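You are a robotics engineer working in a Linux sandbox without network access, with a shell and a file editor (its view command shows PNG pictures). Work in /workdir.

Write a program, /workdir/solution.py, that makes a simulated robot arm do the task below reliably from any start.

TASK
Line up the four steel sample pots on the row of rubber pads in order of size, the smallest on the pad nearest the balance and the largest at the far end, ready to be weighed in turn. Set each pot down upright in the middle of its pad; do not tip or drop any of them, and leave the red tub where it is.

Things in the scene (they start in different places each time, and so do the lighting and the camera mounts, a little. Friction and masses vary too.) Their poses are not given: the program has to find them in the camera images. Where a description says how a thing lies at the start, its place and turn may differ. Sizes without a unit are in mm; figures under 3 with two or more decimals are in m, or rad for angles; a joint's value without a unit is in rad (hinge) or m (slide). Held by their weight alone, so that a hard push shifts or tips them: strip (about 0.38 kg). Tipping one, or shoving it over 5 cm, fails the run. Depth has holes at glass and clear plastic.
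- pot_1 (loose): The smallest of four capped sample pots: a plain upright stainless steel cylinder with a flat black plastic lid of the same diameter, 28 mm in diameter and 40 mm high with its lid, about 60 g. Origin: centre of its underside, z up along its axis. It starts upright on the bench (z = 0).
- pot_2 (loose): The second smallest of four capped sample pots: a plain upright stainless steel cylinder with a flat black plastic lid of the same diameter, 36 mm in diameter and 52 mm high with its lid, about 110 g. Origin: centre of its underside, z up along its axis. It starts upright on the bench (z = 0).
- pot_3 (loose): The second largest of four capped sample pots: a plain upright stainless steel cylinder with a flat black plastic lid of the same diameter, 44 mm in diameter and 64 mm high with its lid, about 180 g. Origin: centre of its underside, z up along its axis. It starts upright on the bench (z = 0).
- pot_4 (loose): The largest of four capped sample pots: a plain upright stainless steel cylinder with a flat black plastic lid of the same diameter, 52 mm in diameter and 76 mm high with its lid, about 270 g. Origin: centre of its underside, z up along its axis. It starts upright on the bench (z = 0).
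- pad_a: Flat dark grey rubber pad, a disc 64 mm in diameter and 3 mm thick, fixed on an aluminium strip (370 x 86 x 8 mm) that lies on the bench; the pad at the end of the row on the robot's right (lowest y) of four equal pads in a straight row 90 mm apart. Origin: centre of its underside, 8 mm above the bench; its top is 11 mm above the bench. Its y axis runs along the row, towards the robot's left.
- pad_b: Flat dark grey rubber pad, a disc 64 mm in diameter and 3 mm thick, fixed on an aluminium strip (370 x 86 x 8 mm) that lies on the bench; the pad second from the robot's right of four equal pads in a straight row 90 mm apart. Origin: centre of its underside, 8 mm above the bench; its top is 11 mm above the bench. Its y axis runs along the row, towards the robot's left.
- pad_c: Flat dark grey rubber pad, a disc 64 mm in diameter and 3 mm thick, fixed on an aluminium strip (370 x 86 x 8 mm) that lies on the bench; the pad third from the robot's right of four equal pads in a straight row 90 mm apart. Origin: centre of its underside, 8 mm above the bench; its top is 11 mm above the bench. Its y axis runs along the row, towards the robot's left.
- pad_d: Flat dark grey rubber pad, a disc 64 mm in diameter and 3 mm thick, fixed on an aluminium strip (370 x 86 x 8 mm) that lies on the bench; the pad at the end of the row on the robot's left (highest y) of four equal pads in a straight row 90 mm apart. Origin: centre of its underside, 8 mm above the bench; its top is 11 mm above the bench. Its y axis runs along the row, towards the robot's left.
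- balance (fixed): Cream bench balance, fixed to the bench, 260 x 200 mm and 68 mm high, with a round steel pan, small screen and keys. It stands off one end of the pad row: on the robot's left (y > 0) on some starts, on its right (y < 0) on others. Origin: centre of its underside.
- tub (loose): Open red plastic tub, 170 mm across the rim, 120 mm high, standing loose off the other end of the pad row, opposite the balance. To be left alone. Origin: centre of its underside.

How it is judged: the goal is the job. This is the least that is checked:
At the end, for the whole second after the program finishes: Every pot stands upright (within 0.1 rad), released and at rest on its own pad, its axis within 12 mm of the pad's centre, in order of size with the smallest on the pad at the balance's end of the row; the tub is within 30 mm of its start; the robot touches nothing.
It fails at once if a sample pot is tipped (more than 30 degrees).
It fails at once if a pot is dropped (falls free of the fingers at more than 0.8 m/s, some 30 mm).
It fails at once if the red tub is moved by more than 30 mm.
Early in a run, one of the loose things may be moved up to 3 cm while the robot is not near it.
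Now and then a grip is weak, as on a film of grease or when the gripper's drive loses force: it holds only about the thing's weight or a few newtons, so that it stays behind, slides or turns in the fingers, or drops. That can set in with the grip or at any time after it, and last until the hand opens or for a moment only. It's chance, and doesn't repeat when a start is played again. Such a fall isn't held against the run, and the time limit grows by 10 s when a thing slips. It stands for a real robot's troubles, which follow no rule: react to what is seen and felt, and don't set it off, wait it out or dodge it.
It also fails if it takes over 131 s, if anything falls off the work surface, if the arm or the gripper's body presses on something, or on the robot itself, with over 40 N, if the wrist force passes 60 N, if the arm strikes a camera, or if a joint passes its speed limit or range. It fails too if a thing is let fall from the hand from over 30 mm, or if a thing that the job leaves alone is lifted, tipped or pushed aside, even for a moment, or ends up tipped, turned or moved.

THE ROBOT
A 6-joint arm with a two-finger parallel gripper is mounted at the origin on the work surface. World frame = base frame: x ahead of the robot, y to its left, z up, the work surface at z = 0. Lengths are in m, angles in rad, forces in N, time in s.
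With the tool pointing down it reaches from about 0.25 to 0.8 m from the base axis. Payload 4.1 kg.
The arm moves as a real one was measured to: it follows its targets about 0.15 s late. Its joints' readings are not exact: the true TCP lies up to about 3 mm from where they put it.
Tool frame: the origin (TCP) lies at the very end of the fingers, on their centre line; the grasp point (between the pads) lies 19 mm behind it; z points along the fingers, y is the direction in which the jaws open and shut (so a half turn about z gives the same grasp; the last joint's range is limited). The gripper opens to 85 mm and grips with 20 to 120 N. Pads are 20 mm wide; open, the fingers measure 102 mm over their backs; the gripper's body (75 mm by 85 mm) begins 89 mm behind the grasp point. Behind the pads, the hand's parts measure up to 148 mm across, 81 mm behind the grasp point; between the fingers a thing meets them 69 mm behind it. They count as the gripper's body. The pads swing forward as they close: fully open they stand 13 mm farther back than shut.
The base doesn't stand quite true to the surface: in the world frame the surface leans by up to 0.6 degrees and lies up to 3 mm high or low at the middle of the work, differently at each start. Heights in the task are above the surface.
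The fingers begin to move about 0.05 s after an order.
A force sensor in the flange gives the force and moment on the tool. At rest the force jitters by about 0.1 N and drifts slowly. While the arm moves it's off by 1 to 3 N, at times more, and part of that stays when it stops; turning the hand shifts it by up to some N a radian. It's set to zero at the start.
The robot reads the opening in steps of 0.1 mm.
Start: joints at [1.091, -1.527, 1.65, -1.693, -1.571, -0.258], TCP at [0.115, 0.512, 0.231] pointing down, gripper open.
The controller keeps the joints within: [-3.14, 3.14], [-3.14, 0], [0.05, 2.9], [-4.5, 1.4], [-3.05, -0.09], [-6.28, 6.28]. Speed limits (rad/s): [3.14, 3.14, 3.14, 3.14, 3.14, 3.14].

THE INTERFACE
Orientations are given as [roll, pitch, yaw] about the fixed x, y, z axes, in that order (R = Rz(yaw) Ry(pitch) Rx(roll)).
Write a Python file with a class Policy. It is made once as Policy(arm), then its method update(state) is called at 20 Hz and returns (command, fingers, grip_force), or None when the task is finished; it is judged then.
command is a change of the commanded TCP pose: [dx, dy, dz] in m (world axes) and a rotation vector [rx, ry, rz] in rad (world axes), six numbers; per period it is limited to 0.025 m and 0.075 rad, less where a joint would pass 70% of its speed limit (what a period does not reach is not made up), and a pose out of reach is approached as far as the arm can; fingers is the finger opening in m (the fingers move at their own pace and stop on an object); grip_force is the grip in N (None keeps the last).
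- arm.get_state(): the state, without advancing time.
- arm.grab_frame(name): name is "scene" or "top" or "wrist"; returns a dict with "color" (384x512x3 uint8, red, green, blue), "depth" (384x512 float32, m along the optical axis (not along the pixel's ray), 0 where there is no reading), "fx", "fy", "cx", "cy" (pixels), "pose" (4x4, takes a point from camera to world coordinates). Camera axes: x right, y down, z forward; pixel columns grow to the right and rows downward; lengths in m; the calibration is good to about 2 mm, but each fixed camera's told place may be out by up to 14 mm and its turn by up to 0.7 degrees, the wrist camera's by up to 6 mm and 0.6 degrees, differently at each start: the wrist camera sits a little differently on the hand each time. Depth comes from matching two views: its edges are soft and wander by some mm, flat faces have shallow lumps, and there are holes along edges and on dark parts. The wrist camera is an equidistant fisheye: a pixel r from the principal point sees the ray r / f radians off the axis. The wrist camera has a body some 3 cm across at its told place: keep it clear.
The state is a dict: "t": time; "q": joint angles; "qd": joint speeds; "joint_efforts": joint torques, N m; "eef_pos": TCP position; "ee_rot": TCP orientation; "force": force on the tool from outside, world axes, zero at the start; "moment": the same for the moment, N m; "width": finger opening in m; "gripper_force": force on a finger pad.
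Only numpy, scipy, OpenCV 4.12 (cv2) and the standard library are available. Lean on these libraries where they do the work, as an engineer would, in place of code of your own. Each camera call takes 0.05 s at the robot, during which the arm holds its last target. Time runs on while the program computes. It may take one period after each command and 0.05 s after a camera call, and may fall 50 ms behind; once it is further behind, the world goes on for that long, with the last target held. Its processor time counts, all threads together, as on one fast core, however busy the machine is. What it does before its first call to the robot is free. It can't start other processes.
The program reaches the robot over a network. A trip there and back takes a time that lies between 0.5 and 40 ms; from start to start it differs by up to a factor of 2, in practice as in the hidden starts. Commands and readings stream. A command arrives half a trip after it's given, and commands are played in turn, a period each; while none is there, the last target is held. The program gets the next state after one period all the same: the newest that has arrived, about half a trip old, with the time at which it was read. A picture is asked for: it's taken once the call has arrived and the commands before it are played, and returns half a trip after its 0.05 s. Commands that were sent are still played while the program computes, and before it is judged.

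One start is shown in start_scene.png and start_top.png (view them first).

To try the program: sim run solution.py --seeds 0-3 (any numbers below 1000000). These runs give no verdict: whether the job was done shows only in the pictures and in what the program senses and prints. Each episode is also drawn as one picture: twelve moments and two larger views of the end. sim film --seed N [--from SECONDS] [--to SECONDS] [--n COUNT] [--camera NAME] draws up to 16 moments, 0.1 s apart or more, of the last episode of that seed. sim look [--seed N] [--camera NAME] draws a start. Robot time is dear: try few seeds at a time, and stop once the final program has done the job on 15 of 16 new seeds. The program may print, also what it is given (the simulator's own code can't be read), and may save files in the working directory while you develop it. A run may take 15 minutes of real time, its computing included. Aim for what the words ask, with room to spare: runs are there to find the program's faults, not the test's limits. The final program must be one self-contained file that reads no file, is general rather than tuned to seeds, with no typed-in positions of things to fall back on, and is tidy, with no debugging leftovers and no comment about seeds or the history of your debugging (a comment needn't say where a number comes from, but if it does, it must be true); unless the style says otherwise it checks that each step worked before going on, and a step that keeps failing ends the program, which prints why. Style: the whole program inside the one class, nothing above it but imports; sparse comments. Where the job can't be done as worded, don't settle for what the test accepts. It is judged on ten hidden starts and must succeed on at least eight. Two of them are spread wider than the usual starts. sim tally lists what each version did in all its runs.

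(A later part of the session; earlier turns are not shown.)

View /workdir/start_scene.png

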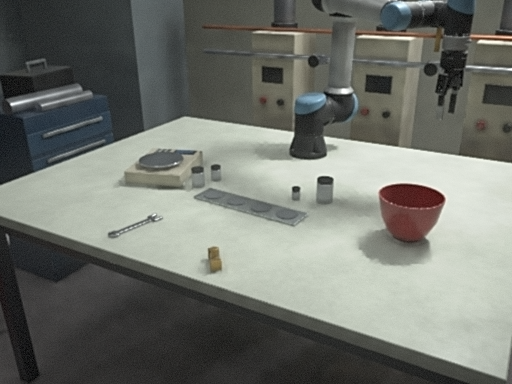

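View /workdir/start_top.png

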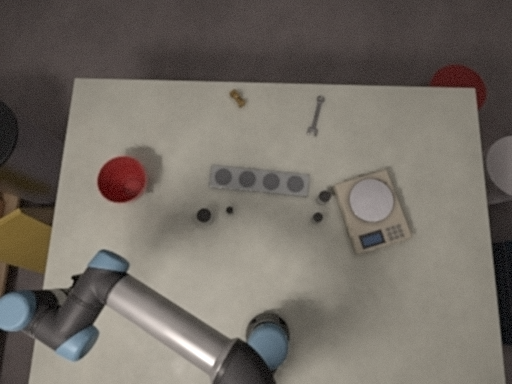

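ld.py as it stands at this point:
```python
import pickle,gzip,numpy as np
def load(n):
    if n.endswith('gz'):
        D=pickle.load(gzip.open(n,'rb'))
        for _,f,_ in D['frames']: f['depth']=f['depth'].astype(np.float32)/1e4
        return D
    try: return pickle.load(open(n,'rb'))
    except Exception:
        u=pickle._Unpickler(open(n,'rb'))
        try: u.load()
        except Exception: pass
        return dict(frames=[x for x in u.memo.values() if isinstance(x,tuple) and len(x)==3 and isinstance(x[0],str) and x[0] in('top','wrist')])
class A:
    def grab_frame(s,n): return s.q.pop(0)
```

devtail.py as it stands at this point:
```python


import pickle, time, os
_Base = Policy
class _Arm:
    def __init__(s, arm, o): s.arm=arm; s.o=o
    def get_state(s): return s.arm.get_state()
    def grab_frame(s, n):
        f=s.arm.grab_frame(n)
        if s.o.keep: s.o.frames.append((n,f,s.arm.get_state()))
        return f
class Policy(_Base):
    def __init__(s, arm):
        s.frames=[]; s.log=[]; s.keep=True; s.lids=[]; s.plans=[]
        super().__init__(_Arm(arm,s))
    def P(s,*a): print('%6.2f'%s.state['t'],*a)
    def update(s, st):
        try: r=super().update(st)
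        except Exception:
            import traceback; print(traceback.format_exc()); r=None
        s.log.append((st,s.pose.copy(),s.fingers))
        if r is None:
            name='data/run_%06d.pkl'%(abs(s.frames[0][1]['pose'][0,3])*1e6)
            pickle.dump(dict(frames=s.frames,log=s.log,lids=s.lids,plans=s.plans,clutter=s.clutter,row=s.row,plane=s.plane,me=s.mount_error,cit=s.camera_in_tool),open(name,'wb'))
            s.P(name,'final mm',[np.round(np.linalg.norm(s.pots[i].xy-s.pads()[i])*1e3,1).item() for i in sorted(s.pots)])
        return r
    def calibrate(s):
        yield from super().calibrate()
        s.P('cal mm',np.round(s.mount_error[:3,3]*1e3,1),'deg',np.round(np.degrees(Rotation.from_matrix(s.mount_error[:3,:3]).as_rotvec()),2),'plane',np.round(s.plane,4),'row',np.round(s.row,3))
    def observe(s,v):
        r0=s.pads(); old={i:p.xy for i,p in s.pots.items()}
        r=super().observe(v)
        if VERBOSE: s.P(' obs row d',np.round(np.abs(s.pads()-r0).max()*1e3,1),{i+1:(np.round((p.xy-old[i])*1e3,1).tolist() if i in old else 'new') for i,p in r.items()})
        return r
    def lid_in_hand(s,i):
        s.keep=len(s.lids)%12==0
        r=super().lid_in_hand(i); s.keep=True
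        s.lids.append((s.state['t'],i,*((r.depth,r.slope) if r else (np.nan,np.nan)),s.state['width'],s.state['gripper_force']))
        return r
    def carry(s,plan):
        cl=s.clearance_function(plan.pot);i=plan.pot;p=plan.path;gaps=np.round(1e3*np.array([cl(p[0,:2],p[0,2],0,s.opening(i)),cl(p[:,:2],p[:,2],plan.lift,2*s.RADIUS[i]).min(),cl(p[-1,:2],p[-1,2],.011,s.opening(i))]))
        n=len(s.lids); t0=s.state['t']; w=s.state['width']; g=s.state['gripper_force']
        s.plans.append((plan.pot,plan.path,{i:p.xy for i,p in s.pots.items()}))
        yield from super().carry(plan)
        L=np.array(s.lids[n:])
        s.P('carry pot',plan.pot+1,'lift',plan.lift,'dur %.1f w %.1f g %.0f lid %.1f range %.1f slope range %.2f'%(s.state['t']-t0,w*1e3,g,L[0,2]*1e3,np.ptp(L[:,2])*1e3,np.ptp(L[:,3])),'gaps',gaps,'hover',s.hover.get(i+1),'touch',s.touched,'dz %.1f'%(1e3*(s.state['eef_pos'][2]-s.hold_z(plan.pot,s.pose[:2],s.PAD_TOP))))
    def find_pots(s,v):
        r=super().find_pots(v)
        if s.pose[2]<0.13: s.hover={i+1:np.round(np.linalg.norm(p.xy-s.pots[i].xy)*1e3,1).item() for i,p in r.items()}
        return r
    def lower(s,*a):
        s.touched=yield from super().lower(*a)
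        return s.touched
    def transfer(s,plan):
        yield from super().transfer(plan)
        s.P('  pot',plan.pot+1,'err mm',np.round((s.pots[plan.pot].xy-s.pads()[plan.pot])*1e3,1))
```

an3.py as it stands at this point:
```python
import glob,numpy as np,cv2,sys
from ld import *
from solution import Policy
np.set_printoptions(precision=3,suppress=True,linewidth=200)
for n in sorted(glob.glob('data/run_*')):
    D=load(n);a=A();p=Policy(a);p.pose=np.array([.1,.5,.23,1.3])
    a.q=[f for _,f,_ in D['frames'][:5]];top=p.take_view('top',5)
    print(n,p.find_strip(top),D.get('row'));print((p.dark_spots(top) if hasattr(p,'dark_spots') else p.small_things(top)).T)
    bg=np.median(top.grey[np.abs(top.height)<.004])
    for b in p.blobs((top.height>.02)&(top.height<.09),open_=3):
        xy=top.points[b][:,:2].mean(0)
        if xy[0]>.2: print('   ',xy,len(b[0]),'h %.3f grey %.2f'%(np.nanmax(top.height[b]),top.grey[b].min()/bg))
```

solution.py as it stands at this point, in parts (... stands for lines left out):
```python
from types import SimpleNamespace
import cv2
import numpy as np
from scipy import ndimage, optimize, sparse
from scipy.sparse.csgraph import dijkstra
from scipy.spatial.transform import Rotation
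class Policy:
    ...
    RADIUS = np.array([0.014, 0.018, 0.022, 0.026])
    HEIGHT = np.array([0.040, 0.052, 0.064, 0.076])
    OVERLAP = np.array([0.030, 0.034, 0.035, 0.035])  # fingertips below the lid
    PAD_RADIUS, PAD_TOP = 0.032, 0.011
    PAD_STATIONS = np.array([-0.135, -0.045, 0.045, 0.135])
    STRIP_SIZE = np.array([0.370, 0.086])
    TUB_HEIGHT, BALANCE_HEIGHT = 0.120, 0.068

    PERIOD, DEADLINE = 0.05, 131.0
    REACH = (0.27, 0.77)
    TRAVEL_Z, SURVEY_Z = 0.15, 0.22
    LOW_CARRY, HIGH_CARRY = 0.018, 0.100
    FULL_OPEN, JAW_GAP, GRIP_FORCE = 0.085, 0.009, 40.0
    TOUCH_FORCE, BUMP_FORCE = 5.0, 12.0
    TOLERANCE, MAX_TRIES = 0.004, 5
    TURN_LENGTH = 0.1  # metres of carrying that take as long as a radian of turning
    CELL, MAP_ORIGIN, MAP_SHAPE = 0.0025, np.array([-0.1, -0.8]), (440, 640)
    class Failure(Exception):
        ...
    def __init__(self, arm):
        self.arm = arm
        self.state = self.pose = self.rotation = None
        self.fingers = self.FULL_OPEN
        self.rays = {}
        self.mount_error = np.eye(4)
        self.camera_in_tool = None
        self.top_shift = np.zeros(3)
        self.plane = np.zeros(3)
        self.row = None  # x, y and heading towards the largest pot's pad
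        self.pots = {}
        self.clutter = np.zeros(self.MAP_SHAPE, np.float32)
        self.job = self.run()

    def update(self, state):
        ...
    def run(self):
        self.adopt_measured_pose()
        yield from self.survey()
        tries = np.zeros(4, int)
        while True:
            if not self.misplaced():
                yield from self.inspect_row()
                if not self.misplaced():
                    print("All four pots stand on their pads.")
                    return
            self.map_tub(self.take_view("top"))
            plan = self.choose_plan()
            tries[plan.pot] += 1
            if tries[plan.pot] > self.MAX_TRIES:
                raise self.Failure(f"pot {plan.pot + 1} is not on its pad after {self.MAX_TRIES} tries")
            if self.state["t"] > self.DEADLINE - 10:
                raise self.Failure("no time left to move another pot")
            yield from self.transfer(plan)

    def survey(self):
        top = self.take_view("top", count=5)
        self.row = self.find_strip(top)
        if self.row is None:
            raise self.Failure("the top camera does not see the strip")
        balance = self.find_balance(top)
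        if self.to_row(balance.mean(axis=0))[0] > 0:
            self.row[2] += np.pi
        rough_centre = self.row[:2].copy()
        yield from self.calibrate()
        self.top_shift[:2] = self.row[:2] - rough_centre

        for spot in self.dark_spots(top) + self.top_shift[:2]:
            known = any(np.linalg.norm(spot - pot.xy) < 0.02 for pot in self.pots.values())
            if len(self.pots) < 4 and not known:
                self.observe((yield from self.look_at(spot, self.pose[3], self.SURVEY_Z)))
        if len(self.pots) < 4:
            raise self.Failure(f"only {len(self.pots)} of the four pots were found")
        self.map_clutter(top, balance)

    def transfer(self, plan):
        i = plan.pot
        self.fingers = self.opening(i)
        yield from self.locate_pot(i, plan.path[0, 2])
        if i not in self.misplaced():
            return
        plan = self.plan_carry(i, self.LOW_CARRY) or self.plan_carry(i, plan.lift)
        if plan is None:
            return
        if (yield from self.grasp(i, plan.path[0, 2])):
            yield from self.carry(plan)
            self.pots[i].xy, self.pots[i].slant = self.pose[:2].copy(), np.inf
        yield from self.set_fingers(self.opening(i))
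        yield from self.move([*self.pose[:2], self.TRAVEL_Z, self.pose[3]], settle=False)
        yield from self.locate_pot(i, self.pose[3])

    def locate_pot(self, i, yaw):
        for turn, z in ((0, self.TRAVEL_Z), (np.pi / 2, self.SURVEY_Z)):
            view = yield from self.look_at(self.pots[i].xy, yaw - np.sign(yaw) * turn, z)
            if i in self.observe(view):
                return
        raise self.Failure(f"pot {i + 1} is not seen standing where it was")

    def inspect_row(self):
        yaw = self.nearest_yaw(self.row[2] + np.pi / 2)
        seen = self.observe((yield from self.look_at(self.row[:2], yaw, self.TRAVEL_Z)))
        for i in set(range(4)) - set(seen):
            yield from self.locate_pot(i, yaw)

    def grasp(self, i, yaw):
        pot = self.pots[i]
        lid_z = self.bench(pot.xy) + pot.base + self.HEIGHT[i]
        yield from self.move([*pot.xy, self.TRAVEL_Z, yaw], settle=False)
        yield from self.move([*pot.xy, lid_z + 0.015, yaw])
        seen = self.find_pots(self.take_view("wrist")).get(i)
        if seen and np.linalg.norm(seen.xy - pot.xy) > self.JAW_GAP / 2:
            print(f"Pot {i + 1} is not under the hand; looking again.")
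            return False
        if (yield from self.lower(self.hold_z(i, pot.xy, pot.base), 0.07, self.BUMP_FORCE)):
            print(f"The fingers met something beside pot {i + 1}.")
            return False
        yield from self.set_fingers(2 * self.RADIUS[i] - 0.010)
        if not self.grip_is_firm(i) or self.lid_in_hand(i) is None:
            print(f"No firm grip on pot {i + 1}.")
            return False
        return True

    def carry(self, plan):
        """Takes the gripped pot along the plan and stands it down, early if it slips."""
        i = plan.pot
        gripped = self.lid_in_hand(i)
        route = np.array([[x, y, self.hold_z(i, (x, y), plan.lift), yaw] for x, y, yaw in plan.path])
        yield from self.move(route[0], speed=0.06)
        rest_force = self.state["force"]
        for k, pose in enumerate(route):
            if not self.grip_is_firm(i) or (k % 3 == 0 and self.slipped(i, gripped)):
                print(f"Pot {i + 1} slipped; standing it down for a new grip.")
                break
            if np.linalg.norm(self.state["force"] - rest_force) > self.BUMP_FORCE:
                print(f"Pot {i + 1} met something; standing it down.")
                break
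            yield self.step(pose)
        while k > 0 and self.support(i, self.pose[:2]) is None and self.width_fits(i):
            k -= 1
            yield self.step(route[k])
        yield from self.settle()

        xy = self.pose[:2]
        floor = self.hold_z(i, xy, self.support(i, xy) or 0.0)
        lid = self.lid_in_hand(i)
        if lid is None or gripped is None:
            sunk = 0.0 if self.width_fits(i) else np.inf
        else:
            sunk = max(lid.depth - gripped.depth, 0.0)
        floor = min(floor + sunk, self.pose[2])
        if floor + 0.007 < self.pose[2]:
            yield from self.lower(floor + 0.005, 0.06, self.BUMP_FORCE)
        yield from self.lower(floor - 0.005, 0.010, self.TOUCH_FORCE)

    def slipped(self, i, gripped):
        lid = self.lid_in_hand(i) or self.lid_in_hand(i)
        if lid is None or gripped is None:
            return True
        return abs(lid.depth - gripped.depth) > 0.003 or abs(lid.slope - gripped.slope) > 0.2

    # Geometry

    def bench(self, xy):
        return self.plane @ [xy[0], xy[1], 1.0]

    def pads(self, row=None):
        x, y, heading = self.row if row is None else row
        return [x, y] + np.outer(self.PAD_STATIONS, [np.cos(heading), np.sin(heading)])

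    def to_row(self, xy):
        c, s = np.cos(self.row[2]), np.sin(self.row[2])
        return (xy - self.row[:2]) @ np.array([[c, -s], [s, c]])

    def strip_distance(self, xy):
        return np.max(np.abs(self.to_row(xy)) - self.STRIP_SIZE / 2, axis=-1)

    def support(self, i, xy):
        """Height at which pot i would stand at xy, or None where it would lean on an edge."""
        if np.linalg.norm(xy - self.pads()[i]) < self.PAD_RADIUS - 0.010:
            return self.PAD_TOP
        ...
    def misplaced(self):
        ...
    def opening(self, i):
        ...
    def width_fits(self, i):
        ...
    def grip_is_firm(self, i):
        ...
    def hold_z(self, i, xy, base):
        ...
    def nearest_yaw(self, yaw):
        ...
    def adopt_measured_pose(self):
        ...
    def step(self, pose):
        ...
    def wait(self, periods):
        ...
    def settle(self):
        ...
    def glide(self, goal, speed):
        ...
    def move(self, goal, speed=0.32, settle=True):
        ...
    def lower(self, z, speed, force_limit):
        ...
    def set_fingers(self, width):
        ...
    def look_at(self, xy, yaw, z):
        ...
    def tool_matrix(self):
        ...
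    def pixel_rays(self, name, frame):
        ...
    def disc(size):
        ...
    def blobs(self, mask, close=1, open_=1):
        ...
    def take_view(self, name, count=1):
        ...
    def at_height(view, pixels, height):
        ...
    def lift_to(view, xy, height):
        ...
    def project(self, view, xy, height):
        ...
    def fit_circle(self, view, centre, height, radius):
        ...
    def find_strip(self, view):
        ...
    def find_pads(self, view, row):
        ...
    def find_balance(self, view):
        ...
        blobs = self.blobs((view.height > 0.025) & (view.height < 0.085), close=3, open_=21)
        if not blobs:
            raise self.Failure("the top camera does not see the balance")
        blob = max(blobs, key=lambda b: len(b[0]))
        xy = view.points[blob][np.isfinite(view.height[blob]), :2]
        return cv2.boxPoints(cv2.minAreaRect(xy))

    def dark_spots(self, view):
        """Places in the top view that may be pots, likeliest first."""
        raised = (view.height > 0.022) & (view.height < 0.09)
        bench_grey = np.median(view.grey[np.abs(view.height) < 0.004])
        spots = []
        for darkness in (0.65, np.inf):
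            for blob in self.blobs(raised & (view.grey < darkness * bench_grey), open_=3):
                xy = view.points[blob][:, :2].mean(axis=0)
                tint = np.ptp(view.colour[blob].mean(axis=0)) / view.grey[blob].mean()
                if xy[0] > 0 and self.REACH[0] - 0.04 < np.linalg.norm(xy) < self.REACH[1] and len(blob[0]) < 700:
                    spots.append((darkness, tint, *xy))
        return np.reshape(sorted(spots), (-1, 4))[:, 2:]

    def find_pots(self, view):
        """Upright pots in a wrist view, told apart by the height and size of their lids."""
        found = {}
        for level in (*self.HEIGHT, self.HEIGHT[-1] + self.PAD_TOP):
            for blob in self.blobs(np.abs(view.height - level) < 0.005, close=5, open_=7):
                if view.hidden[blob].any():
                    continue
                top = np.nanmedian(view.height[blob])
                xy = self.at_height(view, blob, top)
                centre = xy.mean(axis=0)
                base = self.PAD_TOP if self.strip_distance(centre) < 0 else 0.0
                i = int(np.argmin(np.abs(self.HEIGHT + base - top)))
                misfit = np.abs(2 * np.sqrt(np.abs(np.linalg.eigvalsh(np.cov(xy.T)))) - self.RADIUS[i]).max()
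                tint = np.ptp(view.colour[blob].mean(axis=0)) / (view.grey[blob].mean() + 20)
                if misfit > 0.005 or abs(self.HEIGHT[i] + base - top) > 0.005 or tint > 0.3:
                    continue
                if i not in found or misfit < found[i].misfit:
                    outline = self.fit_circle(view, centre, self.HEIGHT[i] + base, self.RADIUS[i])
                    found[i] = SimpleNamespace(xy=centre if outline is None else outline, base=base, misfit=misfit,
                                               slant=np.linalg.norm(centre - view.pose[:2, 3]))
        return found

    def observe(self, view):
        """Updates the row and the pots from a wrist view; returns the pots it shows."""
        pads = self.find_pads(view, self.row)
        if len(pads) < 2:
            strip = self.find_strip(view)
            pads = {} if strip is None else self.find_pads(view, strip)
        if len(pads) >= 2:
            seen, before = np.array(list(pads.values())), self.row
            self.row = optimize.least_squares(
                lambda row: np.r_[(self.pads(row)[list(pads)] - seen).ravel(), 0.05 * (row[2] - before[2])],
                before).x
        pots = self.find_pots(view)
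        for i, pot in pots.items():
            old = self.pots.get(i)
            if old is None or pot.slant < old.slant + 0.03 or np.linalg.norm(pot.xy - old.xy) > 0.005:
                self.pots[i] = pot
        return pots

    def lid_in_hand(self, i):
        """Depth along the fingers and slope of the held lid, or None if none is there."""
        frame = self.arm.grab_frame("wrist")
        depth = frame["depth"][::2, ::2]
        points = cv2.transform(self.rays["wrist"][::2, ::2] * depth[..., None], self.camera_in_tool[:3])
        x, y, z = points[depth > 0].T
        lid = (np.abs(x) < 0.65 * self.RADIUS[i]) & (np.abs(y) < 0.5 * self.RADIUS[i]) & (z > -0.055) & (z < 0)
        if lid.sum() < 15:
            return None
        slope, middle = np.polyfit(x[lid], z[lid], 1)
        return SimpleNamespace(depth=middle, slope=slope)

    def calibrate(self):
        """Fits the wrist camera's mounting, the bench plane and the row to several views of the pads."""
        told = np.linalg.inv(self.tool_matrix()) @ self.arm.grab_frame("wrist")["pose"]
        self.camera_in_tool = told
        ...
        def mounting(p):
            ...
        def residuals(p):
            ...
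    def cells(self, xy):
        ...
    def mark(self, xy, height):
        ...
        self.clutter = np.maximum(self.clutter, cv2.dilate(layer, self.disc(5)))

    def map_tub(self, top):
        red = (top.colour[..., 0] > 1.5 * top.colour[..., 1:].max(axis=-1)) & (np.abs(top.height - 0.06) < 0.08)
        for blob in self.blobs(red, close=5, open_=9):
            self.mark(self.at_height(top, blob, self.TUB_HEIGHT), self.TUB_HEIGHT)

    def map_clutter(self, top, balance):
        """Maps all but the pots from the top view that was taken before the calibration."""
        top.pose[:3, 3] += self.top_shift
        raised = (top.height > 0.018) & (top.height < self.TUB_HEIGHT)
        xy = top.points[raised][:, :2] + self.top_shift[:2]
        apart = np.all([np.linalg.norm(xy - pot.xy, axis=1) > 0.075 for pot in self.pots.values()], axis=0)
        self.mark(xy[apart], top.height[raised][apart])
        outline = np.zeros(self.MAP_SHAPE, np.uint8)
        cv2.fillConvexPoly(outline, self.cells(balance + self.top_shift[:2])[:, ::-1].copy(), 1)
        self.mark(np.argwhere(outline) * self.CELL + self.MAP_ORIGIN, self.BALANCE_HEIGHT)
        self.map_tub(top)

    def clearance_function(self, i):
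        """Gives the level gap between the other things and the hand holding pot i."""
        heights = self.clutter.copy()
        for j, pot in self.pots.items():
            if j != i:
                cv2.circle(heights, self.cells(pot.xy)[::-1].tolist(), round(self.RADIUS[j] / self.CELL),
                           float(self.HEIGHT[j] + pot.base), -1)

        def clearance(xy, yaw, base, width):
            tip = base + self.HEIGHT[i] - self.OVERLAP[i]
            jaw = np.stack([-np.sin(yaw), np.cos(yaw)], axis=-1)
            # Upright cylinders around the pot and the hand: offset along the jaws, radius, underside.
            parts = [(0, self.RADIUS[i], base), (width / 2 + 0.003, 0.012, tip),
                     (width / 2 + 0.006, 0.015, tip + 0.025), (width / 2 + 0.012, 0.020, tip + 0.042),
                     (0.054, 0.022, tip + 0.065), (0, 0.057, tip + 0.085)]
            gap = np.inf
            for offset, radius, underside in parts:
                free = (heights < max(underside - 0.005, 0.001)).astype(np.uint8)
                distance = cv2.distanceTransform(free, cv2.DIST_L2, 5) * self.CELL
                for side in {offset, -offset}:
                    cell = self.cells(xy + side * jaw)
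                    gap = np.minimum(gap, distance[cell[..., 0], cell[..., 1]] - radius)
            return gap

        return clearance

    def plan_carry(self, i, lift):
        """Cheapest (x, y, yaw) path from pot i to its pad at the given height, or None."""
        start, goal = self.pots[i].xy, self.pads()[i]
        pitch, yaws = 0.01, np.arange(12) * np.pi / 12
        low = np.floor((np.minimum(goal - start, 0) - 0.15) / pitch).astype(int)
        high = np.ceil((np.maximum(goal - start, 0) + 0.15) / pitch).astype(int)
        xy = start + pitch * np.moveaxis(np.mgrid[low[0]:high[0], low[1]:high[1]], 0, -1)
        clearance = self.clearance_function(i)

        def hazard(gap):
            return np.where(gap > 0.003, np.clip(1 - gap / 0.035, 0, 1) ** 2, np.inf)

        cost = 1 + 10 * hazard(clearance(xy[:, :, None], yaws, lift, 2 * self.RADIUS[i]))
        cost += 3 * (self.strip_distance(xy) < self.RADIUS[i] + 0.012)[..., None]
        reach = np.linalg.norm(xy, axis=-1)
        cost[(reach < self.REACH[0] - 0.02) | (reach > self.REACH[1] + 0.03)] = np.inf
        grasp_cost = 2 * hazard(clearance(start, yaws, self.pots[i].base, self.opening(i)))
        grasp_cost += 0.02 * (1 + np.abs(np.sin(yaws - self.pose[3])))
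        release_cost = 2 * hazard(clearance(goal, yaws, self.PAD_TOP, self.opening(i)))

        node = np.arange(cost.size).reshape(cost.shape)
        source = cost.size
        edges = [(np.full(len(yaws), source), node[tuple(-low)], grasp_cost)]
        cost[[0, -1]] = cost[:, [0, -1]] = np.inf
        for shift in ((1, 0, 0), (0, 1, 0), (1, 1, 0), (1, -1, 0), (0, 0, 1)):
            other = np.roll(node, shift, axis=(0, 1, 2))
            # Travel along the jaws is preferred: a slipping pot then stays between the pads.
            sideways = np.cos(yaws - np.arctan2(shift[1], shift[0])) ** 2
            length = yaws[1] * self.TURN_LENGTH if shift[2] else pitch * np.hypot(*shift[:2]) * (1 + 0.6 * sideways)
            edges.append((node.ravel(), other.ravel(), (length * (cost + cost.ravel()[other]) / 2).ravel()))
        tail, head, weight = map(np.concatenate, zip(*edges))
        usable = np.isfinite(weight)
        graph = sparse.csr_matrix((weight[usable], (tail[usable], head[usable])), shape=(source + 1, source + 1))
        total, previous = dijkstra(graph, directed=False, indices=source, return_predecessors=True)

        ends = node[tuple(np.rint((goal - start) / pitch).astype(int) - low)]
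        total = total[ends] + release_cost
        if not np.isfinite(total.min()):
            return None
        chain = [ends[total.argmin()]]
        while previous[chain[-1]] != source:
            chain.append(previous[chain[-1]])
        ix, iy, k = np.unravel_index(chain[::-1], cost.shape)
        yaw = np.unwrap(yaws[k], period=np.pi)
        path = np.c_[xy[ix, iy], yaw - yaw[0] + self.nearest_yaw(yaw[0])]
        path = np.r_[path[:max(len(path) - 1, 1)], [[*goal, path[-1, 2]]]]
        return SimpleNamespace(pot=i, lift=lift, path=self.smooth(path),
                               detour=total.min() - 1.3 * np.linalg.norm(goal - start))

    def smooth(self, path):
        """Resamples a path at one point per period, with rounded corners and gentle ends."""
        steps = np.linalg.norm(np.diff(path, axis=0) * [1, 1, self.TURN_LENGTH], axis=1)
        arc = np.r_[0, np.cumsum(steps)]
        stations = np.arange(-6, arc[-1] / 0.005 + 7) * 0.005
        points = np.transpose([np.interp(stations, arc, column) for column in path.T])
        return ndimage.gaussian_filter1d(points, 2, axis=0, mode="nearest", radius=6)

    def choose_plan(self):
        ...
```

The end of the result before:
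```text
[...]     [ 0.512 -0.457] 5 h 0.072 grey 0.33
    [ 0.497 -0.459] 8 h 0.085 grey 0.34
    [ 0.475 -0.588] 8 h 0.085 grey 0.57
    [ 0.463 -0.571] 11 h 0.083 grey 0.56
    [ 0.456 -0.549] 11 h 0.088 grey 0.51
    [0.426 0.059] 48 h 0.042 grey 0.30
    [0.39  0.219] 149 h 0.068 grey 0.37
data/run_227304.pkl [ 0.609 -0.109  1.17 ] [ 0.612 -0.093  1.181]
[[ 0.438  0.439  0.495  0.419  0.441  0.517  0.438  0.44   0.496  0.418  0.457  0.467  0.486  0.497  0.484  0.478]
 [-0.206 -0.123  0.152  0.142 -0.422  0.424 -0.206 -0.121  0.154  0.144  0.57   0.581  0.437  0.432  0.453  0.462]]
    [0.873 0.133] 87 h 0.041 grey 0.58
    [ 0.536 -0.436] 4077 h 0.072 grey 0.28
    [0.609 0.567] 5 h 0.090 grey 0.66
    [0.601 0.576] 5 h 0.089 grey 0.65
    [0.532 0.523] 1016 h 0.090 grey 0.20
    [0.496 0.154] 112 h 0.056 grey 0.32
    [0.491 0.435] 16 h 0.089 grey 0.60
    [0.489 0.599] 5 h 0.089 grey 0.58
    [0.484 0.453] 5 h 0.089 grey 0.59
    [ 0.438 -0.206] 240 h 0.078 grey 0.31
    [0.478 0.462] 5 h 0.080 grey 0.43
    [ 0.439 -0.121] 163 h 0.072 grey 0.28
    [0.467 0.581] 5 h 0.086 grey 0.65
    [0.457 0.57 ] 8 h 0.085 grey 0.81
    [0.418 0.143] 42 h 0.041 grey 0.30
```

```bash
cd /workdir; python3 - <<'E'
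s=open('solution.py').read()
def rep(a,b):
    global s
    assert s.count(a)==1,(s.count(a),a)
    s=s.replace(a,b)
def between(a,b,new):
    global s
    i=s.index(a);j=s.index(b,i)
    s=s[:i]+new+s[j:]
rep("    PERIOD, DEADLINE = 0.05, 131.0\n","    PERIOD = 0.05\n")
rep("        self.rays = {}\n","        self.deadline = 131.0\n        self.rays = {}\n")
rep("""            self.map_tub(self.take_view("top"))
""","""            top = self.take_view("top")
            self.map_tub(top)
            yield from self.look_for_pots(top)
            if not self.misplaced():
                continue
""")
rep("self.DEADLINE - 10","self.deadline - 14")
between("        balance = self.find_balance(top)\n","    def transfer",'''        if self.to_row(self.find_balance(top).mean(axis=0))[0] > 0:
            self.row[2] += np.pi
        rough_centre = self.row[:2].copy()
        yield from self.calibrate()
        self.top_shift[:2] = self.row[:2] - rough_centre
        top.pose[:3, 3] += self.top_shift
        top.points += self.top_shift

        yield from self.look_for_pots(top)
        if len(self.pots) < 4:
            yield from self.look_for_pots(self.take_view("top", count=3))
        if len(self.pots) < 4:
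            raise self.Failure(f"only {len(self.pots)} of the four pots were found")
        self.map_clutter(top)

    def look_for_pots(self, top):
        """Visits the things in a top view that may be pots not yet found, or pots that have moved."""
        spots = self.small_things(top)
        while spots:
            spot = spots.pop(int(np.argmin(np.linalg.norm(spots - self.pose[:2], axis=1))))
            nearest = min((np.linalg.norm(spot - pot.xy) for pot in self.pots.values()), default=1.0)
            if nearest > 0.015 and (len(self.pots) < 4 or nearest < 0.045):
                self.observe((yield from self.look_at(spot, self.pose[3], self.SURVEY_Z)))

''')
rep("""        if (yield from self.grasp(i, plan.path[0, 2])):
            yield from self.carry(plan)
""","""        gripped = yield from self.grasp(i, plan.path[0, 2])
        smooth_run = True
        if gripped:
            smooth_run = yield from self.carry(plan, gripped)
""")
rep("""        yield from self.locate_pot(i, self.pose[3])

""","""        if not smooth_run and self.strip_distance(self.pose[:2]) < self.RADIUS[i] + 0.02:
            yield from self.inspect_row()
        else:
            yield from self.locate_pot(i, self.pose[3])

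""")
between("    def inspect_row","    # Geometry",'''    def inspect_row(self):
        """Measures the row afresh, with the pots on and beside it."""
        yaw = self.nearest_yaw(self.row[2] + np.pi / 2)
        for z in (self.TRAVEL_Z, self.SURVEY_Z):
            view = yield from self.look_at(self.row[:2], yaw, z)
            if self.update_row(view):
                break
        else:
            raise self.Failure("the row of pads is not seen where it was")
        seen = self.update_pots(view)
        for i in set(range(4)) - set(seen):
            if self.strip_distance(self.pots[i].xy) < self.RADIUS[i] + 0.02:
                yield from self.locate_pot(i, yaw)

    def grasp(self, i, yaw):
        """Grips pot i; returns how its lid lies in the hand, or None if there is no sound grip."""
        pot = self.pots[i]
        lid_z = self.bench(pot.xy) + pot.base + self.HEIGHT[i]
        yield from self.move([*pot.xy, self.TRAVEL_Z, yaw], settle=False)
        yield from self.move([*pot.xy, lid_z + 0.015, yaw])
        for _ in range(3):
            seen = self.find_pots(self.take_view("wrist")).get(i)
            if seen and np.linalg.norm(seen.xy - pot.xy) < self.JAW_GAP / 2:
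                break
        else:
            print(f"Pot {i + 1} is not seen under the hand.")
            return None
        if (yield from self.lower(self.hold_z(i, pot.xy, pot.base), 0.07, self.BUMP_FORCE)):
            print(f"The fingers met something beside pot {i + 1}.")
            return None
        yield from self.set_fingers(2 * self.RADIUS[i] - 0.010)
        lid = self.lid_in_hand(i) if self.grip_is_firm(i) else None
        if lid is None:
            print(f"No firm grip on pot {i + 1}.")
        return lid

    def carry(self, plan, gripped):
        """Takes the pot along the plan and stands it down; returns False if it had to stop early."""
        i = plan.pot
        route = np.array([[x, y, self.hold_z(i, (x, y), plan.lift), yaw] for x, y, yaw in plan.path])
        yield from self.move(route[0], speed=0.06)
        rest_force = self.state["force"]
        trouble = None
        for k, pose in enumerate(route):
            if not self.grip_is_firm(i) or (k % 3 == 0 and self.slipped(i, gripped)):
                trouble = "slipped"
                self.deadline += 10
            elif np.linalg.norm(self.state["force"] - rest_force) > self.BUMP_FORCE:
                trouble = "met something"
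            if trouble:
                print(f"Pot {i + 1} {trouble}; standing it down.")
                break
            yield self.step(pose)
        # Back away from the strip's edge, where the pot could not stand.
        while k > 0 and self.support(i, self.pose[:2]) is None and self.width_fits(i):
            k -= 1
            yield self.step(route[k])
        yield from self.settle()
        yield from self.stand_down(i, gripped)
        return trouble is None

    def stand_down(self, i, gripped):
        lid = self.lid_in_hand(i)
        if lid is None and not self.width_fits(i):
            return
        sunk = max(lid.depth - gripped.depth, 0.0) if lid else 0.0
        floor = self.hold_z(i, self.pose[:2], self.support(i, self.pose[:2]) or 0.0)
        floor = min(floor + sunk, self.pose[2])
        if lid and floor + 0.010 < self.pose[2]:
            yield from self.lower(floor + 0.007, 0.04, self.BUMP_FORCE)
        yield from self.lower(floor - 0.005, 0.010, self.TOUCH_FORCE)

    def slipped(self, i, gripped):
        lid = self.lid_in_hand(i)
        return lid is None or abs(lid.depth - gripped.depth) > 0.002 or abs(lid.slope - gripped.slope) > 0.15

''')
between("    def dark_spots","    def find_pots",'''    def small_things(self, view):
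        """Places within reach where a top view shows something about as big as a pot."""
        raised = ndimage.binary_fill_holes(view.height > 0.02).astype(np.uint8)
        bulky = cv2.dilate(cv2.morphologyEx(raised, cv2.MORPH_OPEN, self.disc(27)), self.disc(5))
        spots = []
        for blob in self.blobs((raised > bulky) & np.isfinite(view.height), close=3, open_=5):
            xy = np.median(view.points[blob][:, :2], axis=0)
            in_reach = xy[0] > 0 and self.REACH[0] - 0.04 < np.linalg.norm(xy) < self.REACH[1]
            if in_reach and 0.028 < np.nanmax(view.height[blob]) < 0.1:
                spots.append(xy)
        return spots

''')
between("    def observe","    def lid_in_hand",'''    def observe(self, view):
        self.update_row(view)
        return self.update_pots(view)

    def update_row(self, view):
        """Refits the row to a wrist view; returns whether the view showed enough of it."""
        pads = self.find_pads(view, self.row)
        strip = self.find_strip(view)
        if strip is not None and np.abs(self.pads(strip) - self.pads()).max() > 0.005:
            pads = max(pads, self.find_pads(view, strip), key=len)
            if len(pads) < 2:
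                self.row = strip
        if len(pads) >= 2:
            seen, before = np.array(list(pads.values())), self.row
            self.row = optimize.least_squares(
                lambda row: np.r_[(self.pads(row)[list(pads)] - seen).ravel(), 0.02 * (row[2] - before[2])],
                before).x
        return len(pads) >= 2 or strip is not None

    def update_pots(self, view):
        """Notes the pots in a wrist view, keeping a place measured from more nearly overhead."""
        pots = self.find_pots(view)
        for i, pot in pots.items():
            old = self.pots.get(i)
            if old is None or pot.slant < old.slant + 0.03 or np.linalg.norm(pot.xy - old.xy) > 0.004:
                self.pots[i] = pot
        return pots

''')
between("    def map_clutter","    def clearance_function",'''    def map_clutter(self, top):
        """Maps everything on the bench but the pots and the strip."""
        raised = (top.height > 0.018) & (top.height < self.TUB_HEIGHT)
        xy = top.points[raised][:, :2]
        apart = np.all([np.linalg.norm(xy - pot.xy, axis=1) > 0.075 for pot in self.pots.values()], axis=0)
        self.mark(xy[apart], top.height[raised][apart])
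        outline = np.zeros(self.MAP_SHAPE, np.uint8)
        cv2.fillConvexPoly(outline, self.cells(self.find_balance(top))[:, ::-1].copy(), 1)
        self.mark(np.argwhere(outline) * self.CELL + self.MAP_ORIGIN, self.BALANCE_HEIGHT)
        self.map_tub(top)

''')
rep("""        arc = np.r_[0, np.cumsum(steps)]
""","""        near_strip = self.strip_distance(path[1:, :2]) < self.RADIUS[i] + 0.015
        arc = np.r_[0, np.cumsum(np.where(near_strip, 1.6, 1.0) * steps)]
""")
rep("def smooth(self, path):","def smooth(self, i, path):")
rep("self.smooth(path)","self.smooth(i, path)")
rep("one point per period, with rounded corners and gentle ends.","one point per period, with rounded corners, and slower near the strip.")
open('solution.py','w').write(s)

s=open('devtail.py').read()
rep("import pickle, time, os","import pickle, time, os, gzip")
rep("s.o.frames.append((n,f,s.arm.get_state()))","s.o.frames.append((n,dict(f,depth=np.clip(f['depth']*1e4,0,65535).astype('u2')),s.arm.get_state()))")
rep("%06d.pkl'","%06d.gz'")
rep("dict(frames=s.frames,","dict(frames=s.frames[:70],")
rep("open(name,'wb'))","g:=gzip.open(name,'wb',compresslevel=1)); g.close()")
rep("len(s.lids)%12==0","len(s.lids)%40==0")
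rep("def carry(s,plan):","def carry(s,plan,gr):")
rep("        yield from super().carry(plan)\n","        ok=yield from super().carry(plan,gr)\n")
rep("s.PAD_TOP))))\n","s.PAD_TOP))))\n        if not ok: s.P('  lids',[(round(l[0],2),round(l[2]*1e3,1),round(l[3],2),round(l[5])) for l in L[-4:].tolist()],'strip dist %.0f'%(1e3*s.strip_distance(s.pose[:2])))\n        return ok\n")
between("    def observe","    def lid_in_hand",'''    def update_row(s,v):
        r0=s.pads(); r=super().update_row(v); d=np.abs(s.pads()-r0).max()*1e3
        if d>2: s.P(' row moved %.1f'%d)
        return r
    def update_pots(s,v):
        old={i:p.xy for i,p in s.pots.items()}
        r=super().update_pots(v)
        for i,p in r.items():
            if i in old and np.linalg.norm(p.xy-old[i])>.004: s.P(' pot',i+1,'moved',np.round((p.xy-old[i])*1e3,1),'slant %.2f'%p.slant)
        return r
    def look_for_pots(s,top):
        t=s.state['t']
        yield from super().look_for_pots(top)
        if s.state['t']>t: s.P(' looked for pots %.1f s'%(s.state['t']-t))
''')
open('devtail.py','w').write(s)
E
cat > an4.py <<'E'
import glob,numpy as np,cv2,sys
from ld import *
from solution import Policy
np.set_printoptions(precision=3,suppress=True,linewidth=200)
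for n in sorted(glob.glob('data/run_*')):
    D=load(n);a=A();p=Policy(a);p.pose=np.array([.1,.5,.23,1.3])
    a.q=[f for _,f,_ in D['frames'][:5]];top=p.take_view('top',5)
    print(n,np.array(p.small_things(top)).round(3).tolist())
    if 'row' not in D: continue
    p.row=D['row'];p.mount_error=D['me'];p.plane=D['plane']
    for nm,f,st in D['frames'][5:]:
        a.q=[f];p.pose[:3]=st['eef_pos']
        if nm=='top': print('  top',np.array(p.small_things(p.take_view('top')),float).round(3).tolist())
        elif st['t']>9 and p.pose[2]>.14:
            v=p.take_view('wrist');s=p.find_strip(v);pd=p.find_pads(v,p.row)
            print('  %.1f'%st['t'],None if s is None else round(np.abs(p.pads(s)-p.pads()).max()*1e3,1),{k:round(float(np.linalg.norm(x-p.pads()[k]))*1e3,1) for k,x in pd.items()})
E
python3 an4.py
```

```bash
cd /workdir; for s in $(seq 13 42); do sim look --seed $s --camera top; done > data/looklist; python3 - <<'E'
import cv2,numpy as np
ims=[cv2.imread(l.split()[-1])[50:300,60:470] for l in open('data/looklist')]
for k,i in enumerate(ims): cv2.putText(i,str(13+k),(5,20),0,.7,(0,255,255),2)
cv2.imwrite('data/looks.png',np.vstack([np.hstack(ims[i:i+5]) for i in range(0,30,5)]))
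E
```

View /workdir/data/looks.png

```text
data/run_210294.pkl [[0.5720000267028809, 0.026000000536441803], [0.4970000088214874, -0.02500000037252903], [0.4650000035762787, 0.22699999809265137], [0.5080000162124634, -0.21199999749660492]]
  9.2 0.4 {0: 0.1, 1: 0.4, 2: 0.4, 3: 0.7}
  9.2 0.5 {0: 0.1, 1: 0.3, 2: 0.4, 3: 0.8}
  10.5 None {1: 0.5, 2: 0.5, 3: 1.0}
  top [[0.562, 0.042], [0.497, -0.025], [0.466, 0.227]]
  12.8 None {1: 0.6, 2: 0.7, 3: 1.0}
  23.3 None {0: 0.3, 1: 0.1, 3: 0.5}
  top [[0.56, 0.041], [0.465, 0.227]]
  24.9 None {0: 0.8, 1: 1.0}
  35.8 None {0: 0.1, 1: 0.4, 2: 0.8}
  top [[0.644, -0.044], [0.628, -0.135], [0.562, 0.041], [0.552, -0.521], [0.464, 0.228]]
  37.9 None {0: 0.8, 1: 0.6, 2: 0.3, 3: 0.3}
  51.2 None {0: 0.6, 1: 0.7}
  top [[0.647, -0.045], [0.625, -0.133], [0.614, -0.223], [0.465, 0.227], [0.435, -0.556], [0.326, -0.455]]
  54.1 None {2: 1.5, 3: 0.5}
  66.2 None {1: 0.4, 2: 0.1}
  67.7 6.7 {0: 0.2, 1: 0.2}
data/run_210833.pkl [[0.4880000054836273, 0.04899999871850014], [0.46299999952316284, -0.15000000596046448], [0.45500001311302185, 0.2529999911785126], [0.3240000009536743, -0.26899999380111694]]
data/run_215724.pkl [[0.5479999780654907, 0.23399999737739563], [0.527999997138977, 0.0560000017285347], [0.4410000145435333, -0.0820000022649765], [0.4440000057220459, 0.03400000184774399]]
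  10.6 None {0: 1.1, 1: 0.7, 2: 0.2, 3: 0.5}
  top [[0.549, 0.235], [0.545, 0.382], [0.532, 0.083], [0.441, 0.036], [0.393, -0.442]]
  13.2 None {0: 0.9, 1: 0.8}
  24.4 None {0: 0.5, 1: 0.3}
  top [[0.603, -0.036], [0.547, 0.234], [0.534, 0.084], [0.441, -0.082]]
  25.6 None {0: 0.6, 1: 0.8, 2: 0.7}
  35.6 None {0: 0.7, 1: 0.3, 2: 0.3}
  top [[0.627, 0.057], [0.546, 0.235], [0.438, -0.075]]
  37.4 None {1: 0.3, 2: 0.5, 3: 0.6}
  47.9 None {0: 0.4, 1: 0.4, 3: 0.1}
  top []
  50.0 None {1: 0.6, 2: 0.5}
  65.5 None {2: 0.3}
  67.2 8.7 {0: 0.1, 1: 0.3}
data/run_216745.pkl [[0.4909999966621399, 0.017000000923871994], [0.4950000047683716, -0.16099999845027924], [0.4259999990463257, 0.05900000035762787], [0.3889999985694885, 0.21899999678134918]]
  9.3 0.6 {0: 0.4, 1: 0.5, 2: 0.7, 3: 0.5}
  9.3 1.1 {0: 0.4, 1: 0.4, 2: 0.8, 3: 0.5}
  12.6 None {}
  13.3 None {}
  14.0 None {}
  16.4 None {1: 1.1, 2: 1.0}
  top [[0.388, 0.218], [0.406, 0.057]]
  18.3 None {0: 0.2, 1: 0.2, 2: 0.6, 3: 0.9}
  29.6 None {0: 0.3, 1: 0.3, 2: 0.6}
  top [[0.654, -0.065], [0.487, 0.018], [0.389, 0.219], [0.406, 0.059]]
  31.8 None {1: 1.4, 2: 0.7, 3: 0.5}
  44.2 None {2: 0.6}
  top [[0.654, -0.064], [0.391, 0.218], [0.406, 0.059], [0.389, 0.461]]
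  46.1 None {0: 0.9}
  58.7 None {0: 0.3, 1: 0.4, 2: 0.4}
  top [[0.391, 0.219]]
  61.3 None {}
  76.2 None {1: 0.4}
  78.0 6.1 {0: 0.0, 1: 0.1, 2: 0.1}
data/run_227304.pkl [[0.4950000047683716, 0.15399999916553497], [0.43700000643730164, -0.20399999618530273], [0.43799999356269836, -0.11999999731779099], [0.4180000126361847, 0.1420000046491623]]
  9.2 0.6 {0: 0.2, 1: 0.4, 2: 0.4, 3: 0.5}
  9.2 0.3 {0: 0.1, 1: 0.4, 2: 0.3, 3: 0.5}
  10.5 None {0: 0.7, 1: 0.6, 2: 0.8, 3: 1.1}
  top [[0.504, 0.424], [0.492, 0.153], [0.46, 0.467], [0.434, -0.117], [0.418, 0.142]]
  12.4 None {0: 0.8, 1: 0.8, 2: 0.8, 3: 1.0}
  23.7 None {0: 0.2, 1: 0.1, 3: 0.4}
  top [[0.653, -0.405], [0.495, 0.155], [0.418, 0.142]]
  26.2 None {2: 0.9}
  40.5 None {0: 0.6, 1: 0.5}
  top [[0.625, -0.054], [0.563, -0.218], [0.495, 0.154]]
  43.0 None {1: 0.5, 2: 0.8, 3: 0.1}
  56.3 None {0: 0.4, 1: 0.4, 2: 0.5}
  top [[0.627, -0.053], [0.6, -0.127]]
  58.4 None {0: 0.9, 1: 1.1, 2: 1.5, 3: 1.0}
  72.2 None {2: 0.1}
  73.7 1.9 {0: 0.1, 1: 0.1}
```

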